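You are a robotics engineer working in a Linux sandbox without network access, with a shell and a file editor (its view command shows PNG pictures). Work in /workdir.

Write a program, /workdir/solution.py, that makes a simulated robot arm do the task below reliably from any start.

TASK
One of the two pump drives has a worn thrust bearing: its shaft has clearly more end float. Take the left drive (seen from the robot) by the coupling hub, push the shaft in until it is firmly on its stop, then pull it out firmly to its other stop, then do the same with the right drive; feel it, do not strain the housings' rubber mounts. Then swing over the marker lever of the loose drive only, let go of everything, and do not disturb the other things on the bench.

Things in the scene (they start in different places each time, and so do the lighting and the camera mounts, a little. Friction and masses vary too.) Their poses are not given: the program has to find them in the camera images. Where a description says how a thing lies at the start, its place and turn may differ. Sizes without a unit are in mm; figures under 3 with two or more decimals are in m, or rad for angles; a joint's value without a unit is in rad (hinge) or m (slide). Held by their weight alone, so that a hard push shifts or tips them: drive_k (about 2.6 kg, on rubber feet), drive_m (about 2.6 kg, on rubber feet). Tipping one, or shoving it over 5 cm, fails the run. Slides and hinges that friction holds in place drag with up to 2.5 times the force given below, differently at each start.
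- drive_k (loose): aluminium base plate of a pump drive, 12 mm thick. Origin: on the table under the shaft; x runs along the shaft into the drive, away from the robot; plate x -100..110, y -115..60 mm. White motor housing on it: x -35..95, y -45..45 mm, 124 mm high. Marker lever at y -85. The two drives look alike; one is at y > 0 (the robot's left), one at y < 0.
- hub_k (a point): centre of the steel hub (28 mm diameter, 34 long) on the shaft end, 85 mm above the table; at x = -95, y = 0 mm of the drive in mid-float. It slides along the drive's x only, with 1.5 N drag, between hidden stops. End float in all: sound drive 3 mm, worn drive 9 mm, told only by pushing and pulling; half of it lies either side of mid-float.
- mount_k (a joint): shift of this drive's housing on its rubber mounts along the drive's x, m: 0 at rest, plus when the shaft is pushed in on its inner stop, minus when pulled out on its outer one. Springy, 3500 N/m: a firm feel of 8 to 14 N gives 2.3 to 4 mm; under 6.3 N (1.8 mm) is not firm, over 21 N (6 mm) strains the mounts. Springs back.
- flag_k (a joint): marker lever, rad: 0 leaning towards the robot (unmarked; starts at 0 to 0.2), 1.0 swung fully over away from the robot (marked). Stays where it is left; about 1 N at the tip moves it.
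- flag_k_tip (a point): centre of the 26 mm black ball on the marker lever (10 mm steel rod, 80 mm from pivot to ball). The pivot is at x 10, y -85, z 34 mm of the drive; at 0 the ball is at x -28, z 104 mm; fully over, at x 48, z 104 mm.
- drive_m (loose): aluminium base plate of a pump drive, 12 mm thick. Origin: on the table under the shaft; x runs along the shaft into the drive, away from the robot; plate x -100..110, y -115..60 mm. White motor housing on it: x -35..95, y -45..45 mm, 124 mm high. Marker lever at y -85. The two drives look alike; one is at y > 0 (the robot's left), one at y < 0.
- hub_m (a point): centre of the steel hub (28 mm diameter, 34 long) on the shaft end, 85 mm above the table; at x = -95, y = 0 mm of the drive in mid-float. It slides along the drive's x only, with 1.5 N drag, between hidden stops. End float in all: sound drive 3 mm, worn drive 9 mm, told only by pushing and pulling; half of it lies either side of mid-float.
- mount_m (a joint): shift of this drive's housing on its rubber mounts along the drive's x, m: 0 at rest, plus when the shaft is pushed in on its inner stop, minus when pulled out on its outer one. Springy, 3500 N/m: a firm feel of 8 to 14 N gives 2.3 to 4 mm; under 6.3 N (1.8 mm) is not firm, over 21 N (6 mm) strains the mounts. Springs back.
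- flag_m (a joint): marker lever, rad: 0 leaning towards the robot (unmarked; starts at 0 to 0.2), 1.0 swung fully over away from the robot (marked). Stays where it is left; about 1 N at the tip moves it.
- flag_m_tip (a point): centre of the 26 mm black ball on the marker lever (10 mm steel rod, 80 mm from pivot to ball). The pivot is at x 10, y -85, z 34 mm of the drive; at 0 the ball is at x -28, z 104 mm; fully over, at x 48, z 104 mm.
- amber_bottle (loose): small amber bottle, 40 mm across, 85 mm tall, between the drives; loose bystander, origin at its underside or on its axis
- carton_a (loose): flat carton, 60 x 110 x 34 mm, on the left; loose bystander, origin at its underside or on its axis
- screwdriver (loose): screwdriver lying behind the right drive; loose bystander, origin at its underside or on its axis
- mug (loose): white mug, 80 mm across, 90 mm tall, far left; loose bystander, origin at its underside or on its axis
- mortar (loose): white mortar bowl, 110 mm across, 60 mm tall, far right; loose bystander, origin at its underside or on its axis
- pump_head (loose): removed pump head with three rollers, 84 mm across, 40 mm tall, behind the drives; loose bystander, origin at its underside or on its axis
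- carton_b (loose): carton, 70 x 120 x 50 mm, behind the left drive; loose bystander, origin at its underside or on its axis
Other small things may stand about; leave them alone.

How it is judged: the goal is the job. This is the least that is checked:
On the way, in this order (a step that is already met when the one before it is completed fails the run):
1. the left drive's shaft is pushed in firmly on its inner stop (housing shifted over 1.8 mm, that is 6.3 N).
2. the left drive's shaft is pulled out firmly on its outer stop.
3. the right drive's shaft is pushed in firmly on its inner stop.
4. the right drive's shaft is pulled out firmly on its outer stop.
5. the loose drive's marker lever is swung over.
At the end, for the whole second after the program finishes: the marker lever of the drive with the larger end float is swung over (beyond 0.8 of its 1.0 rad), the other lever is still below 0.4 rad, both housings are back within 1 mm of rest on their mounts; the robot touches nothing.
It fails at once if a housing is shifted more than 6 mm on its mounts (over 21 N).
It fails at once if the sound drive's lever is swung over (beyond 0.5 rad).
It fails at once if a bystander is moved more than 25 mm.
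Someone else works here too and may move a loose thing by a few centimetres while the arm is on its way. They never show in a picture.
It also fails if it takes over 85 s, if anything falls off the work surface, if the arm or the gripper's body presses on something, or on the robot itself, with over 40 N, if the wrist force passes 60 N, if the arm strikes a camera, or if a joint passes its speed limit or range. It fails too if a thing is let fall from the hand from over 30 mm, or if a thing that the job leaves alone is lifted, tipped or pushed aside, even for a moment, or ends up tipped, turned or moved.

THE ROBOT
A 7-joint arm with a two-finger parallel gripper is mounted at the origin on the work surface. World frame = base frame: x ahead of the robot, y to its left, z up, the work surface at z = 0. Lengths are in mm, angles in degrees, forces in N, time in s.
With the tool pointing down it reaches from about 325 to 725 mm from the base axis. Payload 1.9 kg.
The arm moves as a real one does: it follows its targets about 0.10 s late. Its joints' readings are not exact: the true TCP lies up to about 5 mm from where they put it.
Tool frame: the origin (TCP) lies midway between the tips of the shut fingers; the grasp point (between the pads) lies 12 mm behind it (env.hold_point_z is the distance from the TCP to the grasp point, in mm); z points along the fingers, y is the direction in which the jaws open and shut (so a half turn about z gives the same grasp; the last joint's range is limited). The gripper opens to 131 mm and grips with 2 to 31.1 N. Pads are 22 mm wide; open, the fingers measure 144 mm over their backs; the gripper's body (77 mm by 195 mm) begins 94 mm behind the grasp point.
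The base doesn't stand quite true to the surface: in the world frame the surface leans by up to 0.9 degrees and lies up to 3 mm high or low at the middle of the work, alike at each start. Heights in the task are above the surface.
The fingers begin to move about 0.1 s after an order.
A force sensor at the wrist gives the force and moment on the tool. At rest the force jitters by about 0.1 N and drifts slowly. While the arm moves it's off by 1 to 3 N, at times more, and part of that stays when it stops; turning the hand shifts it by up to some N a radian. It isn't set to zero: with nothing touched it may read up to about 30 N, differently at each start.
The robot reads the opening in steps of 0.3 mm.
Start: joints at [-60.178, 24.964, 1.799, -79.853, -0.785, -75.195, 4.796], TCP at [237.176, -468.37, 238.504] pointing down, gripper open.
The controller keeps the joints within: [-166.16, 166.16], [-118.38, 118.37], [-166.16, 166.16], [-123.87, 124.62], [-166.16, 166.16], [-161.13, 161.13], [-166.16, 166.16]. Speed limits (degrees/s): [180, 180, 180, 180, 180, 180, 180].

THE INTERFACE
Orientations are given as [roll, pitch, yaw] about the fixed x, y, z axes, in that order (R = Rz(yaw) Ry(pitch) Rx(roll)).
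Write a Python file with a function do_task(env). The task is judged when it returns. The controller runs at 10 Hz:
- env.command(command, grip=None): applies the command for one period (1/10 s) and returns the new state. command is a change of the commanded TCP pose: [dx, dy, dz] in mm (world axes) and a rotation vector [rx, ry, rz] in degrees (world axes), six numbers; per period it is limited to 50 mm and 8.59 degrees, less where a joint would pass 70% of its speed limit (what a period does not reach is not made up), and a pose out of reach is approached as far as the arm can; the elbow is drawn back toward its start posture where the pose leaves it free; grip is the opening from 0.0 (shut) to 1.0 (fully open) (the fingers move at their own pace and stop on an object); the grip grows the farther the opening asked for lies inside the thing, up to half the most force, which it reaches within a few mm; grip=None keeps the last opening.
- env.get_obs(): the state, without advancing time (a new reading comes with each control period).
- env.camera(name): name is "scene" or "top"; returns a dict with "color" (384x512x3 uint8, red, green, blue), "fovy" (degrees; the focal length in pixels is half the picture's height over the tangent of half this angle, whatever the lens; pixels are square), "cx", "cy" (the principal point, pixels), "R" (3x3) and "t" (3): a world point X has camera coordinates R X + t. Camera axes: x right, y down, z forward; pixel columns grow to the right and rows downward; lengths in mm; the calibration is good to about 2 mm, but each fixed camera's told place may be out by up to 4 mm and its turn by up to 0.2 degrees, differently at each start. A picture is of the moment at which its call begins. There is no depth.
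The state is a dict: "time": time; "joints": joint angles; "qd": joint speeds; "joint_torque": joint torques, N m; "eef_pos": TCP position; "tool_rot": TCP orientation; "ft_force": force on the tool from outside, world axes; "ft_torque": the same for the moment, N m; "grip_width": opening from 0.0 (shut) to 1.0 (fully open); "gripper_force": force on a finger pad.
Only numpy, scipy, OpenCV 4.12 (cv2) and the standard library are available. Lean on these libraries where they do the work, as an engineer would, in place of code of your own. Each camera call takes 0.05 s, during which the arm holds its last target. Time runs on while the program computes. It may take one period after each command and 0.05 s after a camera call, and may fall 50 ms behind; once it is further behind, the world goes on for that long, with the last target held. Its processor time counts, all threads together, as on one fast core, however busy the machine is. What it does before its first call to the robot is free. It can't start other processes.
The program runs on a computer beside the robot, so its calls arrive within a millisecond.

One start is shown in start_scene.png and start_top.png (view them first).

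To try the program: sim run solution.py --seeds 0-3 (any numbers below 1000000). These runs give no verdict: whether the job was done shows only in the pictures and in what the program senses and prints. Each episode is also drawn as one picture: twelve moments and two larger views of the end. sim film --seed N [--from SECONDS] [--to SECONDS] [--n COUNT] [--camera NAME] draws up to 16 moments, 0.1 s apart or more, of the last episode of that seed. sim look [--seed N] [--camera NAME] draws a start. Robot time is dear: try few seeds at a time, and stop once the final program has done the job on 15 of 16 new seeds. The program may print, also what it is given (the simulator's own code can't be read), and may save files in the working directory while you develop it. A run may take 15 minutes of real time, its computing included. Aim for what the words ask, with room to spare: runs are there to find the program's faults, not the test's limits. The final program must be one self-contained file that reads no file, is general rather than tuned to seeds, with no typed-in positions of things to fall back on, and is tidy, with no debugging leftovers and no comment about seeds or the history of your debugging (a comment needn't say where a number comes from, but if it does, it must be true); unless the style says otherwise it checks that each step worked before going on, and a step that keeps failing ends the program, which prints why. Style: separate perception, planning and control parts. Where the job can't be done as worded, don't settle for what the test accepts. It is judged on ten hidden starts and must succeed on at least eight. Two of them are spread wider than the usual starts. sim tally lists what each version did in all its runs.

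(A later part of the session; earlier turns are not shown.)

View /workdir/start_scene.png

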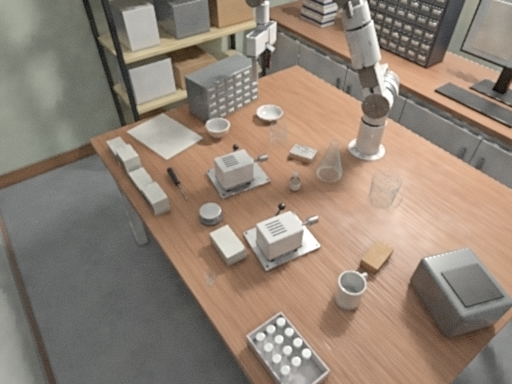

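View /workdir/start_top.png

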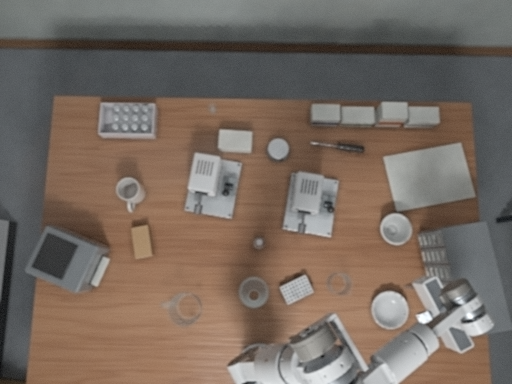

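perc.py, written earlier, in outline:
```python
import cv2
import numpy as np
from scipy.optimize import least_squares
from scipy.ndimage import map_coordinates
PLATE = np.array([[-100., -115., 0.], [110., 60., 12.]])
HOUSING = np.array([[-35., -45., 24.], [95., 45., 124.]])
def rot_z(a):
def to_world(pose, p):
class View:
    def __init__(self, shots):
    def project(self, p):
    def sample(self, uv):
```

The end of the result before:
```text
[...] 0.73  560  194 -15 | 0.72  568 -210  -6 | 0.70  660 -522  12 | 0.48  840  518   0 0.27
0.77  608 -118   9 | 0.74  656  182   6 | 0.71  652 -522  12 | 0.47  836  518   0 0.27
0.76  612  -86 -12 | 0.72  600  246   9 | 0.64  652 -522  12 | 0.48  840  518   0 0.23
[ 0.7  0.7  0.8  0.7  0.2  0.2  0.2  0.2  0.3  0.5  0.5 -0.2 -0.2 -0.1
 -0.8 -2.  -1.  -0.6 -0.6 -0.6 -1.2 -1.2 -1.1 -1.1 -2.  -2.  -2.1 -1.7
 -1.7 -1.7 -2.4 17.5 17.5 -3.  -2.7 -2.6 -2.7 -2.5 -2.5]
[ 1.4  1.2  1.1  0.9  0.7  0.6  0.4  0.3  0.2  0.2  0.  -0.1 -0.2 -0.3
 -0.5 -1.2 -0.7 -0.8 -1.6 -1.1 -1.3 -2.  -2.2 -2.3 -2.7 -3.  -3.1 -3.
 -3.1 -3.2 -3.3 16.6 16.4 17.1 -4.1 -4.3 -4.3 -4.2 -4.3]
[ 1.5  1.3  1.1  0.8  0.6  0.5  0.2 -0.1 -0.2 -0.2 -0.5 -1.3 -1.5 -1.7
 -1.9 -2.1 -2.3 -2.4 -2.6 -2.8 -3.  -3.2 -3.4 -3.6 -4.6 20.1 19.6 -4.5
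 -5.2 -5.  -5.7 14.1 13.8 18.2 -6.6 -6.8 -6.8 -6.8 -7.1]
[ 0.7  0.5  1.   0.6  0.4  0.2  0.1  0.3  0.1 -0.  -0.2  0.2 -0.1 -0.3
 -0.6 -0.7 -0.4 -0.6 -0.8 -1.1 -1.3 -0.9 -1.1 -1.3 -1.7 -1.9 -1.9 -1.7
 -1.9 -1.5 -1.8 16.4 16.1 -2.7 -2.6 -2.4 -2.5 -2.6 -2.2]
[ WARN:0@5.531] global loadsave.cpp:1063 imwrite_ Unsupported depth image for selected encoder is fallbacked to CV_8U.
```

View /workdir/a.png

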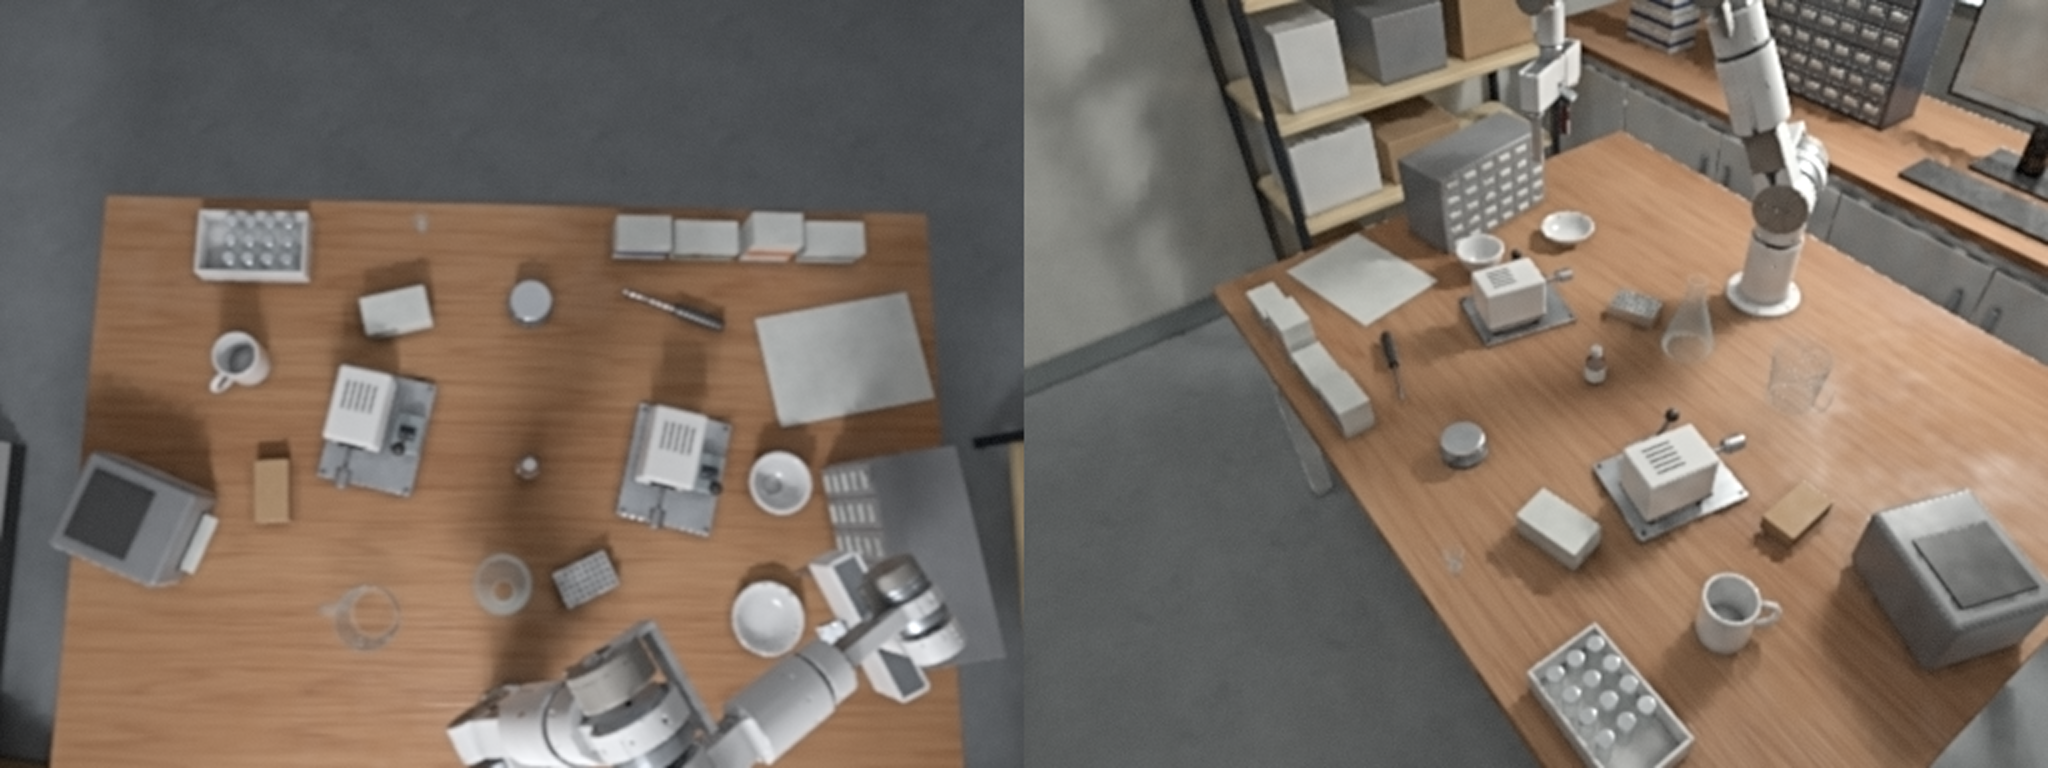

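```bash
cd /workdir; cat >> perc.py <<'E'

def box_edges(box):
    """Yield (a, b, normal1, normal2) for the top and upright edges."""
    (x0,y0,z0),(x1,y1,z1)=box
    c=[(x0,y0),(x1,y0),(x1,y1),(x0,y1)]
    n=[(0,-1,0),(1,0,0),(0,1,0),(-1,0,0)]
    for i in range(4):
        yield np.array([*c[i],z1]),np.array([*c[(i+1)%4],z1]),(0,0,1),n[i]
        if z1-z0>30: yield np.array([*c[i],z0]),np.array([*c[i],z1]),n[i-1],n[i]

def hidden(p, eye, box):
    d=eye-p
    t0,t1=(box[0]-p)/d,(box[1]-p)/d
    lo,hi=np.minimum(t0,t1).max(-1),np.maximum(t0,t1).min(-1)
    return (hi>lo)&(hi>0)

def segments(view,pose,length=22.):
    eye=(view.eye-[pose[0],pose[1],0])@rot_z(pose[2])
    out=[]
    for box in (PLATE,HOUSING):
        for a,b,n1,n2 in box_edges(box):
            if max((eye-a)@n1,(eye-a)@n2)<=0: continue
            L=np.linalg.norm(b-a);u=(b-a)/L
            n=int(round((L-12)/length))
            s=6+(L-12)*(np.arange(n*5)+.5)/(n*5)
            p=(a+s[:,None]*u).reshape(n,5,3)
            if box is PLATE: p=p[~hidden(p,eye,HOUSING+[[-5],[5]]).any(1)]
            out.append(p)
    return np.concatenate(out)

def normals(uv):
    d=uv[:,-1]-uv[:,0]; d/=np.linalg.norm(d,axis=1,keepdims=True)
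    return np.stack([-d[:,1],d[:,0]],1)

def find_edges(view,pose,seg,reach):
    uv=view.project(to_world(pose,seg)); n=normals(uv)
    off=np.arange(-reach-1,reach+1.01,.25)
    pts=uv[:,:,None]+off[:,None]*n[:,None,None]
    prof=view.sample(pts.reshape(-1,len(off),2)).reshape(len(seg),5,len(off),3).mean(1)
    prof=np.sqrt(prof)
    d=prof[:,4:]-prof[:,:-4]; off=off[2:-2]
    g=np.linalg.norm(d-.6*d.mean(-1,keepdims=True),axis=-1)
    peak=(g[:,1:-1]>=g[:,:-2])&(g[:,1:-1]>g[:,2:])
    s=g[:,1:-1]*peak*np.exp(-.5*(off[1:-1]/reach)**2)
    i=s.argmax(1); st=s.max(1)
    return uv[:,2]+off[1:-1][i,None]*n,n,np.clip(st/.25,0,1)**2

def refine(views,pose):
    segs=[segments(v,pose) for v in views]
    for reach in (3.,2.,1.5):
        E=[find_edges(v,pose,s,reach) for v,s in zip(views,segs)]
        def res(p): return np.concatenate([((v.project(to_world(p,s[:,2]))-e)*n).sum(1) for v,s,(e,n,w) in zip(views,segs,E)])
        w=np.concatenate([e[2] for e in E])
        pose=least_squares(lambda p:res(p)*np.sqrt(w),pose,loss='cauchy',f_scale=.6,x_scale=[1,1,.01]).x
    r=res(pose)
    return pose,np.mean(w*np.exp(-.5*(r/.8)**2))
E
cat > t2.py <<'E'
from perc import *
import pickle,glob,time
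D=[pickle.load(open(f,'rb')) for f in sorted(glob.glob('data/p_*.pkl'))]
avg=[];tiles=[];allp=[];av2=[]
for d in D:
    T,S=View(d['cams']['top']),View(d['cams']['scene'])
    for s,p in coarse(T)[:3]:
        a,qa=refine([T],p); b,qb=refine([S],a);b,qb=refine([S],b)
        if abs(p[1]+522)<20: print('   paper %.2f %.2f'%(qa,qb));continue
        print('%4.0f %4.0f %5.1f q %.2f %.2f  coarse-top'%(a[0],a[1],np.degrees(a[2]),qa,qb),np.round((p-a)*[1,1,57.3],1),'scene-top',np.round((b-a)*[1,1,57.3],1))
        allp.append((b-a)*[1,1,57.3])
        g=np.stack([*np.meshgrid(np.arange(130,-130,-.5),np.arange(100,-140,-.5),indexing='ij')],-1)
        def rect(V,P,z): return V.sample(V.project(to_world(P,np.dstack([g,np.full(g.shape[:2],z)]))))
        avg.append(np.vstack([np.hstack([rect(V,P,z) for z in (124,85,12,104)]) for V,P in ((T,a),(S,b))]))
        for V,P in ((T,a),(S,b)):
            c=V.project(to_world(P,[0,-20,50])).astype(int)-48
            im=cv2.resize(V.image[c[1]:c[1]+96,c[0]:c[0]+96,::-1],None,fx=4,fy=4,interpolation=cv2.INTER_CUBIC).clip(0,255).astype(np.uint8)
            for q in V.project(to_world(P,segments(V,P)))[:,::2].reshape(-1,2): cv2.circle(im,tuple(np.round((q-c+.5)*4-.5).astype(int)),1,(0,255,0),-1)
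            tiles.append(im)
print(np.mean(allp,0),np.std(allp,0))
cv2.imwrite('a.png',np.mean(avg,0)[...,::-1].astype(np.uint8))
cv2.imwrite('b.png',np.vstack([np.hstack(tiles[i:i+4]) for i in (0,4,16,24)]))
E
python3 t2.py
```

View /workdir/a.png

View /workdir/b.png

```text
 448 -247   0.5 q 0.77 0.86  coarse-top [-0.1  1.3 -0.5] scene-top [12.8 -0.5 -1.3]
 578  172   5.7 q 0.86 0.85  coarse-top [-2.1  1.9  0.3] scene-top [ 7.9 -6.2 -1. ]
   paper 0.34 0.25
 516  -45   6.5 q 0.83 0.83  coarse-top [ 0.2 -0.6 -0.5] scene-top [-7.2  0.1  0.5]
 496  294 -13.9 q 0.83 0.73  coarse-top [ 0.4  0.1 -1.1] scene-top [-11.9  -3.    0.2]
   paper 0.32 0.42
 604 -210  -6.5 q 0.77 0.84  coarse-top [ 0.2 -0.2  0.5] scene-top [ 5.7 -1.8  0.7]
   paper 0.34 0.41
 458  344 -13.5 q 0.77 0.86  coarse-top [ 1.6 -2.3 -1.5] scene-top [-1.  -5.6  1.4]
 468 -263 -13.2 q 0.82 0.88  coarse-top [-0.3  1.   1.2] scene-top [ 1.9 16.8  1.4]
   paper 0.35 0.37
 532  285 -12.2 q 0.83 0.78  coarse-top [0.3 1.4 0.2] scene-top [-5.5  4.8  0.8]
 568 -100 -10.1 q 0.79 0.73  coarse-top [-0.1  1.7  1.1] scene-top [-1.2 -3.8  0.9]
 641  103 -12.3 q 0.84 0.83  coarse-top [-0.8 -0.6  0.3] scene-top [-3.7 -4.1  0.5]
   paper 0.34 0.47
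 502 -183   2.3 q 0.83 0.89  coarse-top [ 2.5  1.1 -2.3] scene-top [4.5 8.2 0.7]
 574  129  -9.8 q 0.83 0.81  coarse-top [-1.7  0.7  0.8] scene-top [1.2 4.5 0.7]
   paper 0.36 0.47
 575 -179  -5.0 q 0.80 0.81  coarse-top [ 0.9  1.4 -1. ] scene-top [8.4 4.9 0.6]
 494  259  -3.9 q 0.77 0.70  coarse-top [-1.6  3.4  3.9] scene-top [4.6 0.5 1.1]
   paper 0.35 0.29
 543  -52  -7.9 q 0.83 0.84  coarse-top [ 1.1  2.1 -1.1] scene-top [-5.6  5.5  0.3]
   paper 0.34 0.44
 536  362   9.2 q 0.80 0.71  coarse-top [ 4.  -0.2 -3.2] scene-top [-8.8  3.9 -0.4]
 565 -236  -4.0 q 0.79 0.76  coarse-top [-1.3  2.1  1. ] scene-top [ 9.   7.1 -0.1]
   paper 0.36 0.41
 543  269   8.4 q 0.81 0.75  coarse-top [0.8 1.3 0.6] scene-top [ 4.   2.7 -0.3]
 608  133  11.9 q 0.83 0.88  coarse-top [-0.2  1.2  0.1] scene-top [-4.7  5.3  0.2]
 638  -94   8.0 q 0.85 0.88  coarse-top [ 2.  -0.1 -2. ] scene-top [-2.5  9.3 -0.7]
   paper 0.34 0.37
 494  119 -10.2 q 0.82 0.83  coarse-top [ 2.1 -0.9  1.2] scene-top [2.1 4.6 0.4]
 572 -226   9.8 q 0.76 0.91  coarse-top [-0.3  0.1 -0.8] scene-top [ 4.2 10.2  0.2]
   paper 0.32 0.40
 543  163 -13.6 q 0.77 0.85  coarse-top [1.1 3.1 1.6] scene-top [ 5.6 -0.4  0.5]
   paper 0.36 0.41
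 643 -146 -10.7 q 0.86 0.87  coarse-top [-2.8 -0.1  1.7] scene-top [7.7 4.2 0.1]
 592 -178  -9.3 q 0.80 0.85  coarse-top [-0.3 -0.1  0.3] scene-top [ 5.4  2.9 -0.3]
   paper 0.35 0.42
 634  205 -10.8 q 0.83 0.88  coarse-top [ 2.5  1.5 -1.2] scene-top [ 2.  -0.8 -0.1]
 557  193 -14.6 q 0.76 0.83  coarse-top [ 3.4  0.5 -0.4] scene-top [-8.6 -1.6  0.7]
 570 -211  -6.7 q 0.80 0.83  coarse-top [-1.6  0.8  0.7] scene-top [-6.4  4.4  0.1]
   paper 0.35 0.40
 607 -118  10.2 q 0.78 0.90  coarse-top [ 1.3 -0.3 -1.2] scene-top [ 6.5  8.  -0. ]
 657  182   6.6 q 0.83 0.91  coarse-top [-1.4  0.4 -0.6] scene-top [ 3.8  2.1 -0.1]
   paper 0.37 0.44
 613  -86 -13.4 q 0.91 0.84  coarse-top [-0.8 -0.4  1.4] scene-top [ 4.6  6.  -0.2]
 603  245   7.9 q 0.85 0.84  coarse-top [-3.   1.2  1.1] scene-top [ 1.9  0.8 -0.2]
   paper 0.33 0.44
[1.14410058 2.77085366 0.22877081] [5.98640163 4.93670058 0.60841144]
```

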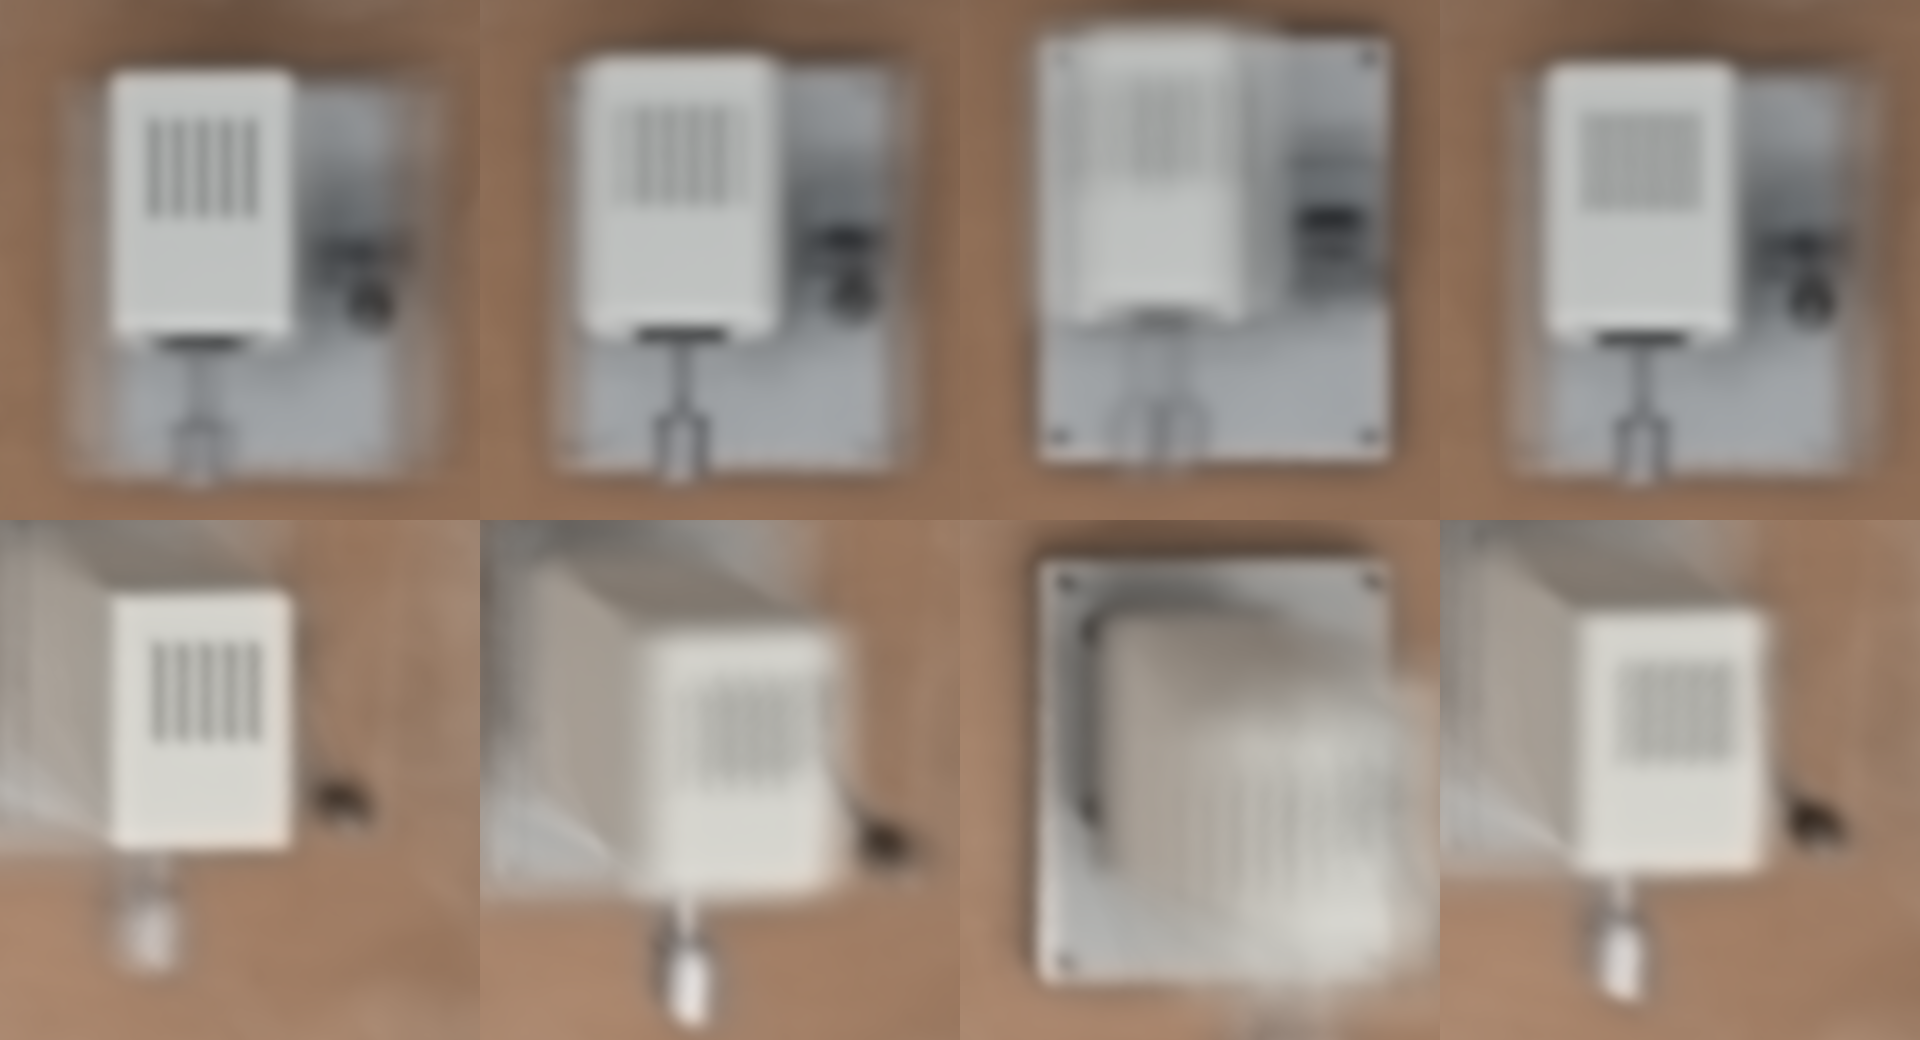

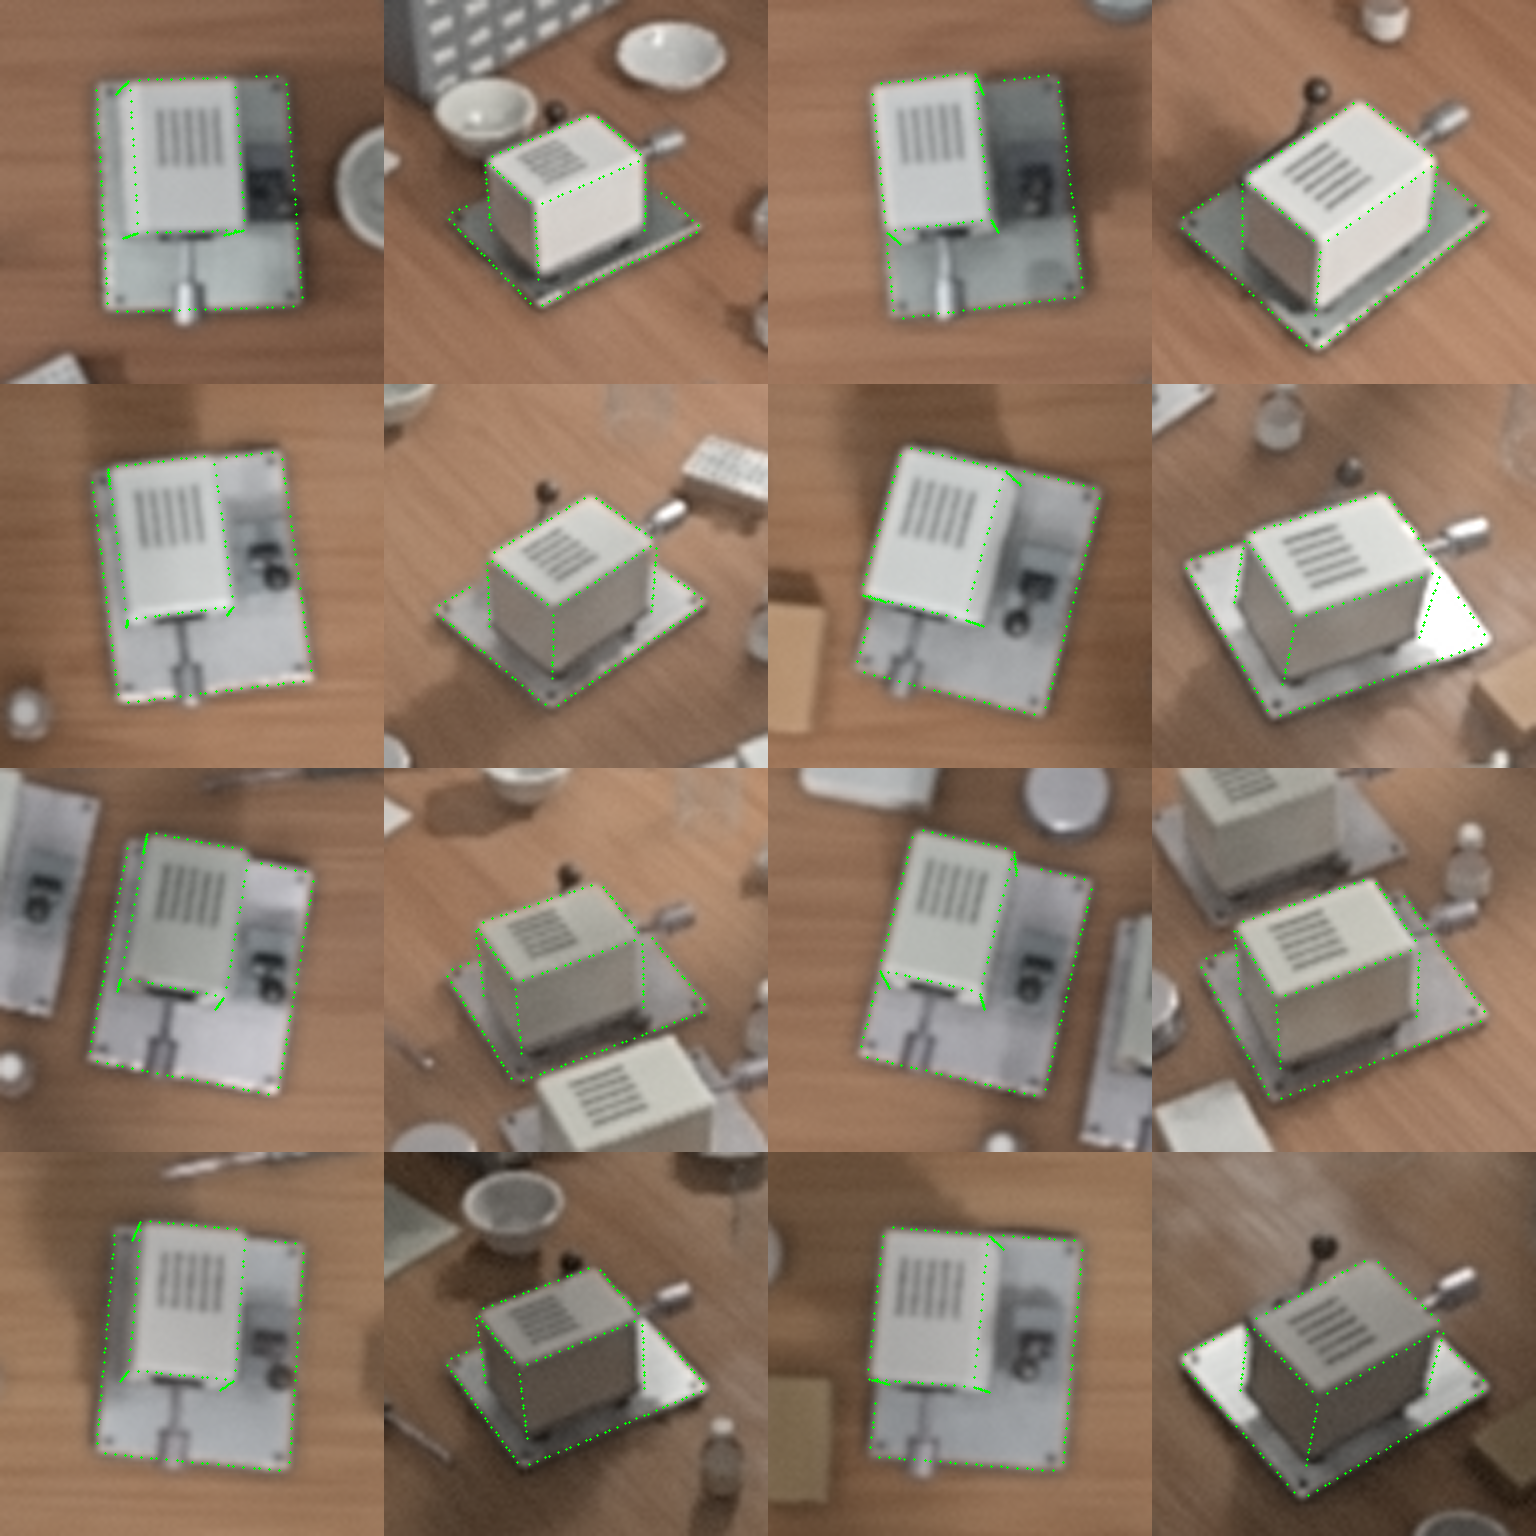

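```bash
cd /workdir; cat >> perc.py <<'E'

from scipy.special import erf
VENT=np.array([45.,0,124.])
def vent_pattern(u,v,blur=3.):
    along=.5*(erf((25-np.abs(u))/(blur*2**.5))+1)
    return -along*sum(np.exp(-.5*((v-c)/blur)**2) for c in (-24,-12,0,12,24))
def match_vents(view,xs,ys,yaws,count=1):
    cell=xs[1]-xs[0]
    g=np.stack([*np.meshgrid(xs,ys,indexing='ij'),np.full((len(xs),len(ys)),VENT[2])],-1)
    im=view.sample(view.project(g)).mean(-1)
    im=im-cv2.GaussianBlur(im,(0,0),HP/cell) if HP else im
    h=int(34/cell);k=np.arange(-h,h+1)*cell
    kx,ky=np.meshgrid(k,k,indexing='ij')
    def tp(a):
        t=vent_pattern(np.cos(a)*kx+np.sin(a)*ky,-np.sin(a)*kx+np.cos(a)*ky).astype(np.float32)
        return t-cv2.GaussianBlur(t,(0,0),HP/cell,borderType=cv2.BORDER_CONSTANT) if HP else t
    sc=np.array([cv2.matchTemplate(im,tp(a),cv2.TM_CCOEFF_NORMED) for a in yaws])
    best,arg=sc.max(0),sc.argmax(0);g=g[h:-h,h:-h];out=[]
    for _ in range(count):
        i,j=np.unravel_index(best.argmax(),best.shape);a=yaws[arg[i,j]]
        out.append((best[i,j],np.array([*(g[i,j]-rot_z(a)@VENT)[:2],a])))
        best[np.linalg.norm(g-g[i,j],axis=-1)<100]=-1
    return out
HP=0
E
cat > t3.py <<'E'
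from perc import *
import pickle,glob,time
D=[pickle.load(open(f,'rb')) for f in sorted(glob.glob('data/p_*.pkl'))]
for d in D:
  for n in ('top','scene'):
    t=time.time();V=View(d['cams'][n][:1]);o=match_vents(V,np.arange(300,900,2.),np.arange(-560,560,2.),np.radians(np.arange(-40,41,5)),4)
    print(n[:3],' | '.join('%.2f %4.0f %4.0f %3.0f q%.2f'%(s,p[0],p[1],np.degrees(p[2]),refine([V],p)[1]) for s,p in o),'%.2f'%(time.time()-t))
E
python3 t3.py
```

```text
top 0.95  447 -250   0 q0.77 | 0.92  579  170   5 q0.85 | 0.64  545  385  25 q0.16 | 0.60  349  -58   0 q0.13 0.37
sce 0.96  583  162   5 q0.84 | 0.82  459 -252   0 q0.85 | 0.66  639  440  30 q0.09 | 0.61  809 -436   5 q0.23 0.21
top 0.95  499  294 -15 q0.85 | 0.87  517  -46   5 q0.81 | 0.64  707 -294  15 q0.05 | 0.61  538  469  40 q0.26 0.20
sce 0.95  485  290 -15 q0.72 | 0.84  509  -48   5 q0.83 | 0.63  493 -336 -35 q0.19 | 0.61  768 -163  20 q0.10 0.21
top 0.93  461  346 -15 q0.78 | 0.91  603 -214  -5 q0.80 | 0.57  701 -327  25 q0.27 | 0.55  794  -69 -40 q0.24 0.23
sce 0.96  456  334 -10 q0.85 | 0.83  609 -218  -5 q0.86 | 0.60  809 -448   5 q0.27 | 0.58  325  124 -35 q0.06 0.26
top 0.95  534  282 -10 q0.84 | 0.93  469 -262 -15 q0.80 | 0.66  603  466  30 q0.22 | 0.56  443  412   5 q0.14 0.24
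sce 0.95  526  286 -10 q0.79 | 0.77  471 -248 -15 q0.88 | 0.71  507  478  15 q0.19 | 0.61  819 -486  -5 q0.33 0.21
top 0.93  642  100 -10 q0.86 | 0.88  570 -100 -10 q0.78 | 0.63  557  437  25 q0.25 | 0.61  699 -276   5 q0.16 0.24
sce 0.92  638   94 -10 q0.83 | 0.83  566 -106 -10 q0.72 | 0.64  486  446  10 q0.22 | 0.62  815 -502  -5 q0.32 0.21
top 0.95  574  130 -10 q0.82 | 0.90  503 -182   0 q0.83 | 0.67  527  445  25 q0.23 | 0.59  671 -318  -5 q0.15 0.24
sce 0.95  574  132 -10 q0.82 | 0.83  507 -180   5 q0.90 | 0.61  328   75  40 q0.32 | 0.61  809 -430   5 q0.23 0.22
top 0.91  493  260  -5 q0.77 | 0.91  575 -180  -5 q0.81 | 0.60  540  411  40 q0.22 | 0.59  441  174  -5 q0.23 0.23
sce 0.89  497  260  -5 q0.70 | 0.83  583 -176  -5 q0.82 | 0.61  788 -193  20 q0.31 | 0.59  821 -492  15 q0.29 0.23
top 0.95  538  362  10 q0.81 | 0.89  546  -52 -10 q0.84 | 0.61  530  481  40 q0.27 | 0.59  484 -441  20 q0.20 0.27
sce 0.96  526  362  10 q0.71 | 0.86  537  -52  -5 q0.83 | 0.69  363  196 -35 q0.19 | 0.69  467  493  25 q0.26 0.23
top 0.95  546  268  10 q0.82 | 0.91  567 -238  -5 q0.78 | 0.62  561  432  35 q0.28 | 0.61  507 -443  25 q0.22 0.25
sce 0.97  548  268  10 q0.74 | 0.81  573 -230  -5 q0.78 | 0.62  486 -397  20 q0.34 | 0.60  338 -303  40 q0.24 0.22
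top 0.93  610  134  10 q0.84 | 0.93  640  -98  10 q0.86 | 0.62  532  481  20 q0.24 | 0.62  705 -248  15 q0.22 0.25
sce 0.95  602  136  10 q0.88 | 0.87  636  -92  10 q0.86 | 0.61  807 -424   5 q0.22 | 0.59  782 -143  20 q0.25 0.23
top 0.95  574 -228  10 q0.76 | 0.88  496  116 -10 q0.83 | 0.62  555  428  30 q0.22 | 0.62  683 -316   0 q0.17 0.24
sce 0.88  496  120 -10 q0.84 | 0.84  578 -220  10 q0.92 | 0.63  516 -359 -40 q0.33 | 0.61  805 -426   5 q0.16 0.22
top 0.91  545  164 -15 q0.77 | 0.91  644 -148 -10 q0.87 | 0.63  537  457  25 q0.16 | 0.57  481 -482 -35 q0.30 0.24
sce 0.91  549  162 -15 q0.85 | 0.82  650 -146 -10 q0.87 | 0.73  490  437  20 q0.13 | 0.60  819 -502   0 q0.24 0.25
top 0.94  594 -180 -10 q0.82 | 0.92  634  204 -10 q0.82 | 0.64  598  500  10 q0.29 | 0.60  681  108   0 q0.27 0.24
sce 0.96  634  200 -10 q0.88 | 0.81  598 -180 -10 q0.85 | 0.62  805 -434   5 q0.22 | 0.59  321 -304  35 q0.23 0.23
top 0.94  557  194 -15 q0.77 | 0.92  569 -214  -5 q0.79 | 0.62  609  448  15 q0.20 | 0.58  707 -270  15 q0.18 0.26
sce 0.94  547  190 -15 q0.83 | 0.82  563 -212  -5 q0.83 | 0.65  473  470   0 q0.12 | 0.61  520 -341  40 q0.28 0.25
top 0.95  659  182   5 q0.83 | 0.93  606 -120  10 q0.78 | 0.65  523  465  25 q0.20 | 0.56  780   -7 -40 q0.21 0.25
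sce 0.98  661  182   5 q0.90 | 0.88  614 -114  10 q0.88 | 0.69  494  424  10 q0.12 | 0.62  542 -285  40 q0.19 0.23
top 0.94  615  -86 -15 q0.89 | 0.94  604  242  10 q0.86 | 0.62  546  424  10 q0.33 | 0.55  305 -516  15 q0.25 0.25
sce 0.96  604  240  10 q0.87 | 0.86  617  -82 -15 q0.84 | 0.61  529   58 -15 q0.21 | 0.60  805 -420   5 q0.22 0.24
```

```bash
cd /workdir; cat > part_perc.py <<'E'
"""Feel the end float of two pump drives and mark the one with the worn bearing.

Lengths are in mm, forces in N, times in s and angles in rad.  A drive's pose is
(x, y, yaw) of its own frame in the world.
"""
import cv2
import numpy as np
from scipy.optimize import least_squares
from scipy.spatial.transform import Rotation
from scipy.special import erf

# Drive geometry, in the drive's frame.
PLATE = np.array([[-100., -115., 0.], [110., 60., 12.]])
HOUSING = np.array([[-35., -45., 24.], [95., 45., 124.]])
VENT_CENTRE = np.array([45., 0., 124.])
VENT_SLOTS = (-24., -12., 0., 12., 24.)
VENT_HALF_LENGTH = 25.
HUB = np.array([-95., 0., 85.])
HUB_DIAMETER = 28.
LEVER_PIVOT = np.array([10., -85., 34.])
LEVER_LENGTH = 80.
BALL_RADIUS = 13.
MOUNT_STIFFNESS = 3.5
SOUND_FLOAT, WORN_FLOAT = 3., 9.

UP = np.array([0., 0., 1.])


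class StepFailed(Exception):
    """A step did not have the effect it should have had."""


def rot_z(yaw):
    return Rotation.from_euler("z", yaw).as_matrix()


def to_world(pose, points):
    return np.asarray(points, float) @ rot_z(pose[2]).T + [pose[0], pose[1], 0.]


def ball_centre(angle):
    """Centre of the lever's ball in the drive's frame; the lever is upright at 0.5."""
    return LEVER_PIVOT + LEVER_LENGTH * np.array([np.sin(angle - .5), 0., np.cos(angle - .5)])


# ------------------------------------------------------------------ perception

CAMERA_WEIGHTS = {"top": .6, "scene": .4}
MIN_VENT_MATCH = .68
MIN_EDGE_MATCH = .45


class View:
    """A picture with its pinhole camera."""

    def __init__(self, shot):
        self.image = shot["color"].astype(np.float32)
        self.R, self.t = np.array(shot["R"]), np.array(shot["t"])
        self.focal = self.image.shape[0] / 2 / np.tan(np.radians(shot["fovy"]) / 2)
        self.centre = np.array([shot["cx"], shot["cy"]])
        self.eye = -self.R.T @ self.t

    def project(self, points):
        q = points @ self.R.T + self.t
        return self.focal * q[..., :2] / q[..., 2:] + self.centre

    def sample(self, pixels):
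        """Colours at a two-dimensional array of pixel positions."""
        return cv2.remap(self.image, pixels.astype(np.float32), None, cv2.INTER_LINEAR,
                         borderMode=cv2.BORDER_REPLICATE)


def vent_template(yaw, cell, half_size=34., blur=3.):
    """The dark vent slots on a housing's top, as seen from straight above."""
    n = int(half_size / cell)
    x, y = np.mgrid[-n:n + 1, -n:n + 1] * cell
    u, v = np.cos(yaw) * x + np.sin(yaw) * y, np.cos(yaw) * y - np.sin(yaw) * x
    along = 1 + erf((VENT_HALF_LENGTH - np.abs(u)) / (blur * np.sqrt(2)))
    across = sum(np.exp(-.5 * ((v - slot) / blur) ** 2) for slot in VENT_SLOTS)
    return (-along * across).astype(np.float32)


def match_vents(view, centre, reach, cell, yaws, count=1):
    """The best (correlation, drive pose) pairs for vents within reach of centre."""
    templates = [vent_template(yaw, cell) for yaw in yaws]
    rim = len(templates[0]) // 2
    nx, ny = (np.broadcast_to(reach, 2) / cell).astype(int) + rim
    x, y = np.mgrid[-nx:nx + 1, -ny:ny + 1] * cell
    grid = np.dstack([centre[0] + x, centre[1] + y, np.full(x.shape, VENT_CENTRE[2])])
    plan_view = view.sample(view.project(grid)).mean(-1)
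    scores = np.array([cv2.matchTemplate(plan_view, t, cv2.TM_CCOEFF_NORMED) for t in templates])
    best, grid = scores.max(0), grid[rim:-rim, rim:-rim]
    matches = []
    for _ in range(count):
        i, j = np.unravel_index(best.argmax(), best.shape)
        yaw = yaws[scores[:, i, j].argmax()]
        origin = grid[i, j] - rot_z(yaw) @ VENT_CENTRE
        matches.append((best[i, j], np.array([origin[0], origin[1], yaw])))
        best[np.linalg.norm(grid - grid[i, j], axis=-1) < 100.] = -1.
    return matches


def box_edges(box, uprights):
    """Ends and face normals of a box's top edges and, if asked, its upright ones."""
    (x0, y0, z0), (x1, y1, z1) = box
    corners = [(x0, y0), (x1, y0), (x1, y1), (x0, y1)]
    sides = [(0, -1, 0), (1, 0, 0), (0, 1, 0), (-1, 0, 0)]
    for i, corner in enumerate(corners):
        top = np.array([*corner, z1])
        yield top, np.array([*corners[(i + 1) % 4], z1]), UP, sides[i]
        if uprights:
            yield top, np.array([*corner, z0]), sides[i - 1], sides[i]


def behind_housing(points, eye):
    spans = [(corner - points) / (eye - points) for corner in HOUSING + [[-5.], [5.]]]
    enter, leave = np.minimum(*spans).max(-1), np.maximum(*spans).min(-1)
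    return leave > np.maximum(enter, 0.)


def visible_segments(view, pose):
    """Short runs of five points each along the drive's edges that face the camera."""
    eye = (view.eye - [pose[0], pose[1], 0.]) @ rot_z(pose[2])
    segments = []
    for box in (PLATE, HOUSING):
        for a, b, face, other_face in box_edges(box, uprights=box is HOUSING):
            if max((eye - a) @ face, (eye - a) @ other_face) <= 0:
                continue
            length = np.linalg.norm(b - a)
            count = round(length / 24.)
            shares = np.linspace(8. / length, 1 - 8. / length, 5 * count)
            runs = (a + shares[:, None] * (b - a)).reshape(count, 5, 3)
            segments.append(runs[~behind_housing(runs, eye).any(1)] if box is PLATE else runs)
    return np.concatenate(segments)


def nearest_edges(view, pixels, reach):
    """Place, normal and weight of the picture's edge within reach of each segment."""
    normals = (pixels[:, -1] - pixels[:, 0])[:, ::-1] * [-1, 1]
    normals /= np.linalg.norm(normals, axis=1, keepdims=True)
    offsets = np.arange(-reach - 1, reach + 1.01, .25)
    probes = pixels[:, :, None] + offsets[:, None] * normals[:, None, None]
    colours = view.sample(probes.reshape(-1, len(offsets), 2))
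    profiles = np.sqrt(colours.reshape(len(pixels), -1, len(offsets), 3).mean(1))
    steps = profiles[:, 4:] - profiles[:, :-4]
    # Changes of hue count for more than changes of brightness, which shadows also make.
    contrast = np.linalg.norm(steps - .6 * steps.mean(-1, keepdims=True), axis=-1)
    inner, offsets = contrast[:, 1:-1], offsets[3:-3]
    peaks = inner * (inner >= contrast[:, :-2]) * (inner > contrast[:, 2:])
    peaks = peaks * np.exp(-.5 * (offsets / reach) ** 2)
    places = pixels[:, 2] + offsets[peaks.argmax(1), None] * normals
    return places, normals, np.minimum(peaks.max(1) / .25, 1.) ** 2


def fit_edges(view, pose):
    """The pose that lays the drive's edges on the picture's, and the share that agree."""
    segments = visible_segments(view, pose)

    def misfit(trial):
        return ((view.project(to_world(trial, segments[:, 2])) - places) * normals).sum(1)

    for reach in (3., 2., 1.5):
        places, normals, weights = nearest_edges(view, view.project(to_world(pose, segments)), reach)
        pose = least_squares(lambda trial: misfit(trial) * np.sqrt(weights), pose, loss="cauchy",
                             f_scale=.6, x_scale=[1., 1., .01], ftol=1e-4).x
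    return pose, np.mean(weights * np.exp(-.5 * (misfit(pose) / .8) ** 2))


def locate_drive(view, guess, reach):
    """Pose of the drive near guess, with yaw from its edges and place from its vents.

    Returns None where the picture does not show it clearly.
    """
    yaws = guess[2] + np.radians(np.arange(-20, 21, 5))
    (_, pose), = match_vents(view, to_world(guess, VENT_CENTRE), reach, 2., yaws)
    pose, edge_match = fit_edges(view, pose)
    (vent_match, pose), = match_vents(view, to_world(pose, VENT_CENTRE), 6., .75, [pose[2]])
    return pose if vent_match > MIN_VENT_MATCH and edge_match > MIN_EDGE_MATCH else None


def take_views(env):
    return {name: View(env.camera(name)) for name in CAMERA_WEIGHTS}


def blend(poses):
    return np.average(list(poses.values()), axis=0, weights=[CAMERA_WEIGHTS[n] for n in poses])


class Drive:
    """A drive's pose, kept up to date from whichever cameras can see it."""

    def __init__(self, sightings):
        self.pose = blend(sightings)
        self.camera_bias = {name: pose - self.pose for name, pose in sightings.items()}

    def update(self, views):
        """Look for the drive again; returns whether it was seen."""
        sightings = {}
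        for name, bias in self.camera_bias.items():
            pose = locate_drive(views[name], self.pose + bias, 80.)
            if pose is not None:
                sightings[name] = pose - bias
        if sightings:
            self.pose = blend(sightings)
        return bool(sightings)

    def lever_angle(self, views):
        """The lever angle at which the scene camera shows the darkest ball, or None."""
        if "scene" not in self.camera_bias:
            return None
        view, pose = views["scene"], self.pose + self.camera_bias["scene"]
        angles = np.linspace(0., 1., 21)
        balls = to_world(pose, [ball_centre(angle) for angle in angles])
        radius = view.focal * BALL_RADIUS / np.linalg.norm(balls[0] - view.eye)
        turn = np.linspace(0., 2 * np.pi, 16, endpoint=False)
        circle = radius * np.column_stack([np.cos(turn), np.sin(turn)])
        centres = view.project(balls)[:, None]
        inside = np.median(view.sample(centres + .55 * circle).mean(-1), axis=1)
        around = np.median(view.sample(centres + 1.6 * circle).mean(-1), axis=1)
        darkness = 1 - inside / around
        return angles[darkness.argmax()] if darkness.max() > .15 else None


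def find_drives(views):
    """The left and the right drive, searched for over all of the bench ahead."""
    yaws = np.radians(np.arange(-45, 46, 5))
    drives = []
    for _, guess in match_vents(views["top"], (600., 0.), (330., 600.), 2., yaws, count=5):
        sightings = {name: locate_drive(view, guess, 30.) for name, view in views.items()}
        sightings = {name: pose for name, pose in sightings.items() if pose is not None}
        if sightings:
            drives.append(Drive(sightings))
        if len(drives) == 2:
            return sorted(drives, key=lambda drive: -drive.pose[1])
    raise StepFailed(f"found {len(drives)} of the two drives")

E
cat > t4.py <<'E'
from part_perc import *
import pickle,glob,time
D=[pickle.load(open(f,'rb')) for f in sorted(glob.glob('data/p_*.pkl'))]
B=[]
for d in D:
    V=[{n:View(d['cams'][n][i]) for n in d['cams']} for i in range(3)]
    t=time.process_time();ds=find_drives(V[0]);t=time.process_time()-t
    for k in ds:
        p=k.pose.copy();k.pose=p+[30,-25,.1];t1=time.process_time();ok=k.update(V[1]);t1=time.process_time()-t1
        b=(k.camera_bias['scene']-k.camera_bias['top'])*[1,1,57.3];B.append([*b,*p])
        print(np.round(p*[1,1,57.3],1),np.round(b,1),ok,np.round((k.pose-p)*[1,1,57.3],1),k.lever_angle(V[1]),k.lever_angle(V[2]),'%.2f %.2f'%(t,t1))
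B=np.array(B);print(B[::2,:3].mean(0),B[1::2,:3].mean(0),B[::2,:3].std(0),B[1::2,:3].std(0))
E
python3 t4.py
cat > exp1.py <<'E'
exec(open('/workdir/part_perc.py').read())
import pickle,time
def do_task(env):
    L=[];ims=[]
    def step(d=(0,0,0),r=(0,0,0),g=None,tag=''):
        o=env.command([*d,*r],g);L.append(dict(o,d=np.array(d,float),g=g,tag=tag));return o
    def wait(n,tag='wait'):
        for _ in range(n):o=step(tag=tag)
        return o
    def move(p,R,v,tag):
        o=env.get_obs();d=p-o['eef_pos'];r=(R*Rotation.from_euler('xyz',o['tool_rot'],degrees=True).inv()).as_rotvec(degrees=True)
        n=int(max(np.linalg.norm(d)/v*15,np.linalg.norm(r)/4,3));s=np.linspace(0,1,n+1);s=np.diff(3*s**2-2*s**3)
        for k in s:step(d*k,r*k,tag=tag)
        o=wait(5);print(tag,p-o['eef_pos'],o['tool_rot'],o['joints'].round())
    l,r=find_drives(take_views(env));print(l.pose,r.pose)
    R=Rotation.from_euler('xyz',[np.pi,0,l.pose[2]]);h=to_world(l.pose,HUB)
    step(g=.5)
    move(h+[0,0,160],R,300,'tr');move(h+[0,0,70],R,150,'hov');move(h+[0,0,70],R,150,'cor')
    V=take_views(env);ims.append(V);p=l.pose;print(l.update(V),l.pose-p,r.update(V))
    h=to_world(l.pose,HUB)
    move(h+[0,0,-14],R,80,'down')
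    V=take_views(env);ims.append(V);p=l.pose;print(l.update(V),l.pose-p)
    A=rot_z(l.pose[2]);f0=np.mean([step()['ft_force'] for _ in range(3)],0)
    w=50.;o=step(g=w/131);wait(3);f=np.zeros(3)
    for i in range(60):
        if abs(f[1])<2.5:w-=1.5
        o=step(A[:,1]*np.clip(f[1]*.12,-1,1)*(abs(f[1])>1),g=w/131,tag='close');f=(o['ft_force']-f0)@A
        if w<18:break
    wait(5)
    for sg in (1,-1):
        for i in range(50):
            o=step(A[:,0]*sg*.4,tag='feel');f=(o['ft_force']-f0)@A
            if -sg*f[0]>9:break
        wait(6)
    for i in range(9):step(A[:,0]*.4,tag='back')
    step(g=.45);wait(8);move(h+[0,0,70],R,150,'up')
    R2=Rotation.from_euler('xyz',[np.pi,0,l.pose[2]+np.pi/2]);step(g=0)
    move(to_world(l.pose,[-60,-85,160]),R2,150,'lev');V=take_views(env);ims.append(V);p=l.pose;print(l.update(V),l.pose-p)
    pickle.dump((L,A,f0,h,[{n:v.image for n,v in V.items()} for V in ims]),open('/workdir/data/e.pkl','wb'))
E
sim run exp1.py --seeds 3; cat > s.py <<'E'
import pickle,numpy as np,cv2
np.set_printoptions(precision=2,suppress=True,linewidth=200)
L,A,f0,h,ims=pickle.load(open('data/e.pkl','rb'));c=np.zeros(3)
for o in L[20:]:
    c=c+o['d']@A
    print('%.1f %-5s'%(o['time'],o['tag']),o['d']@A,(o['eef_pos']-h)@A,(o['ft_force']-f0)@A,o['g'] and round(o['g']*131,1),'%.1f %.1f'%(o['grip_width']*131,o['gripper_force']))
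cv2.imwrite('a.png',np.vstack([np.hstack([cv2.resize(V[n][y:y+220,140:360,::-1].astype(np.uint8),None,fx=3,fy=3,interpolation=cv2.INTER_CUBIC) for V in ims]) for n,y in (('scene',60),('top',100))]))
E
python3 s.py
```

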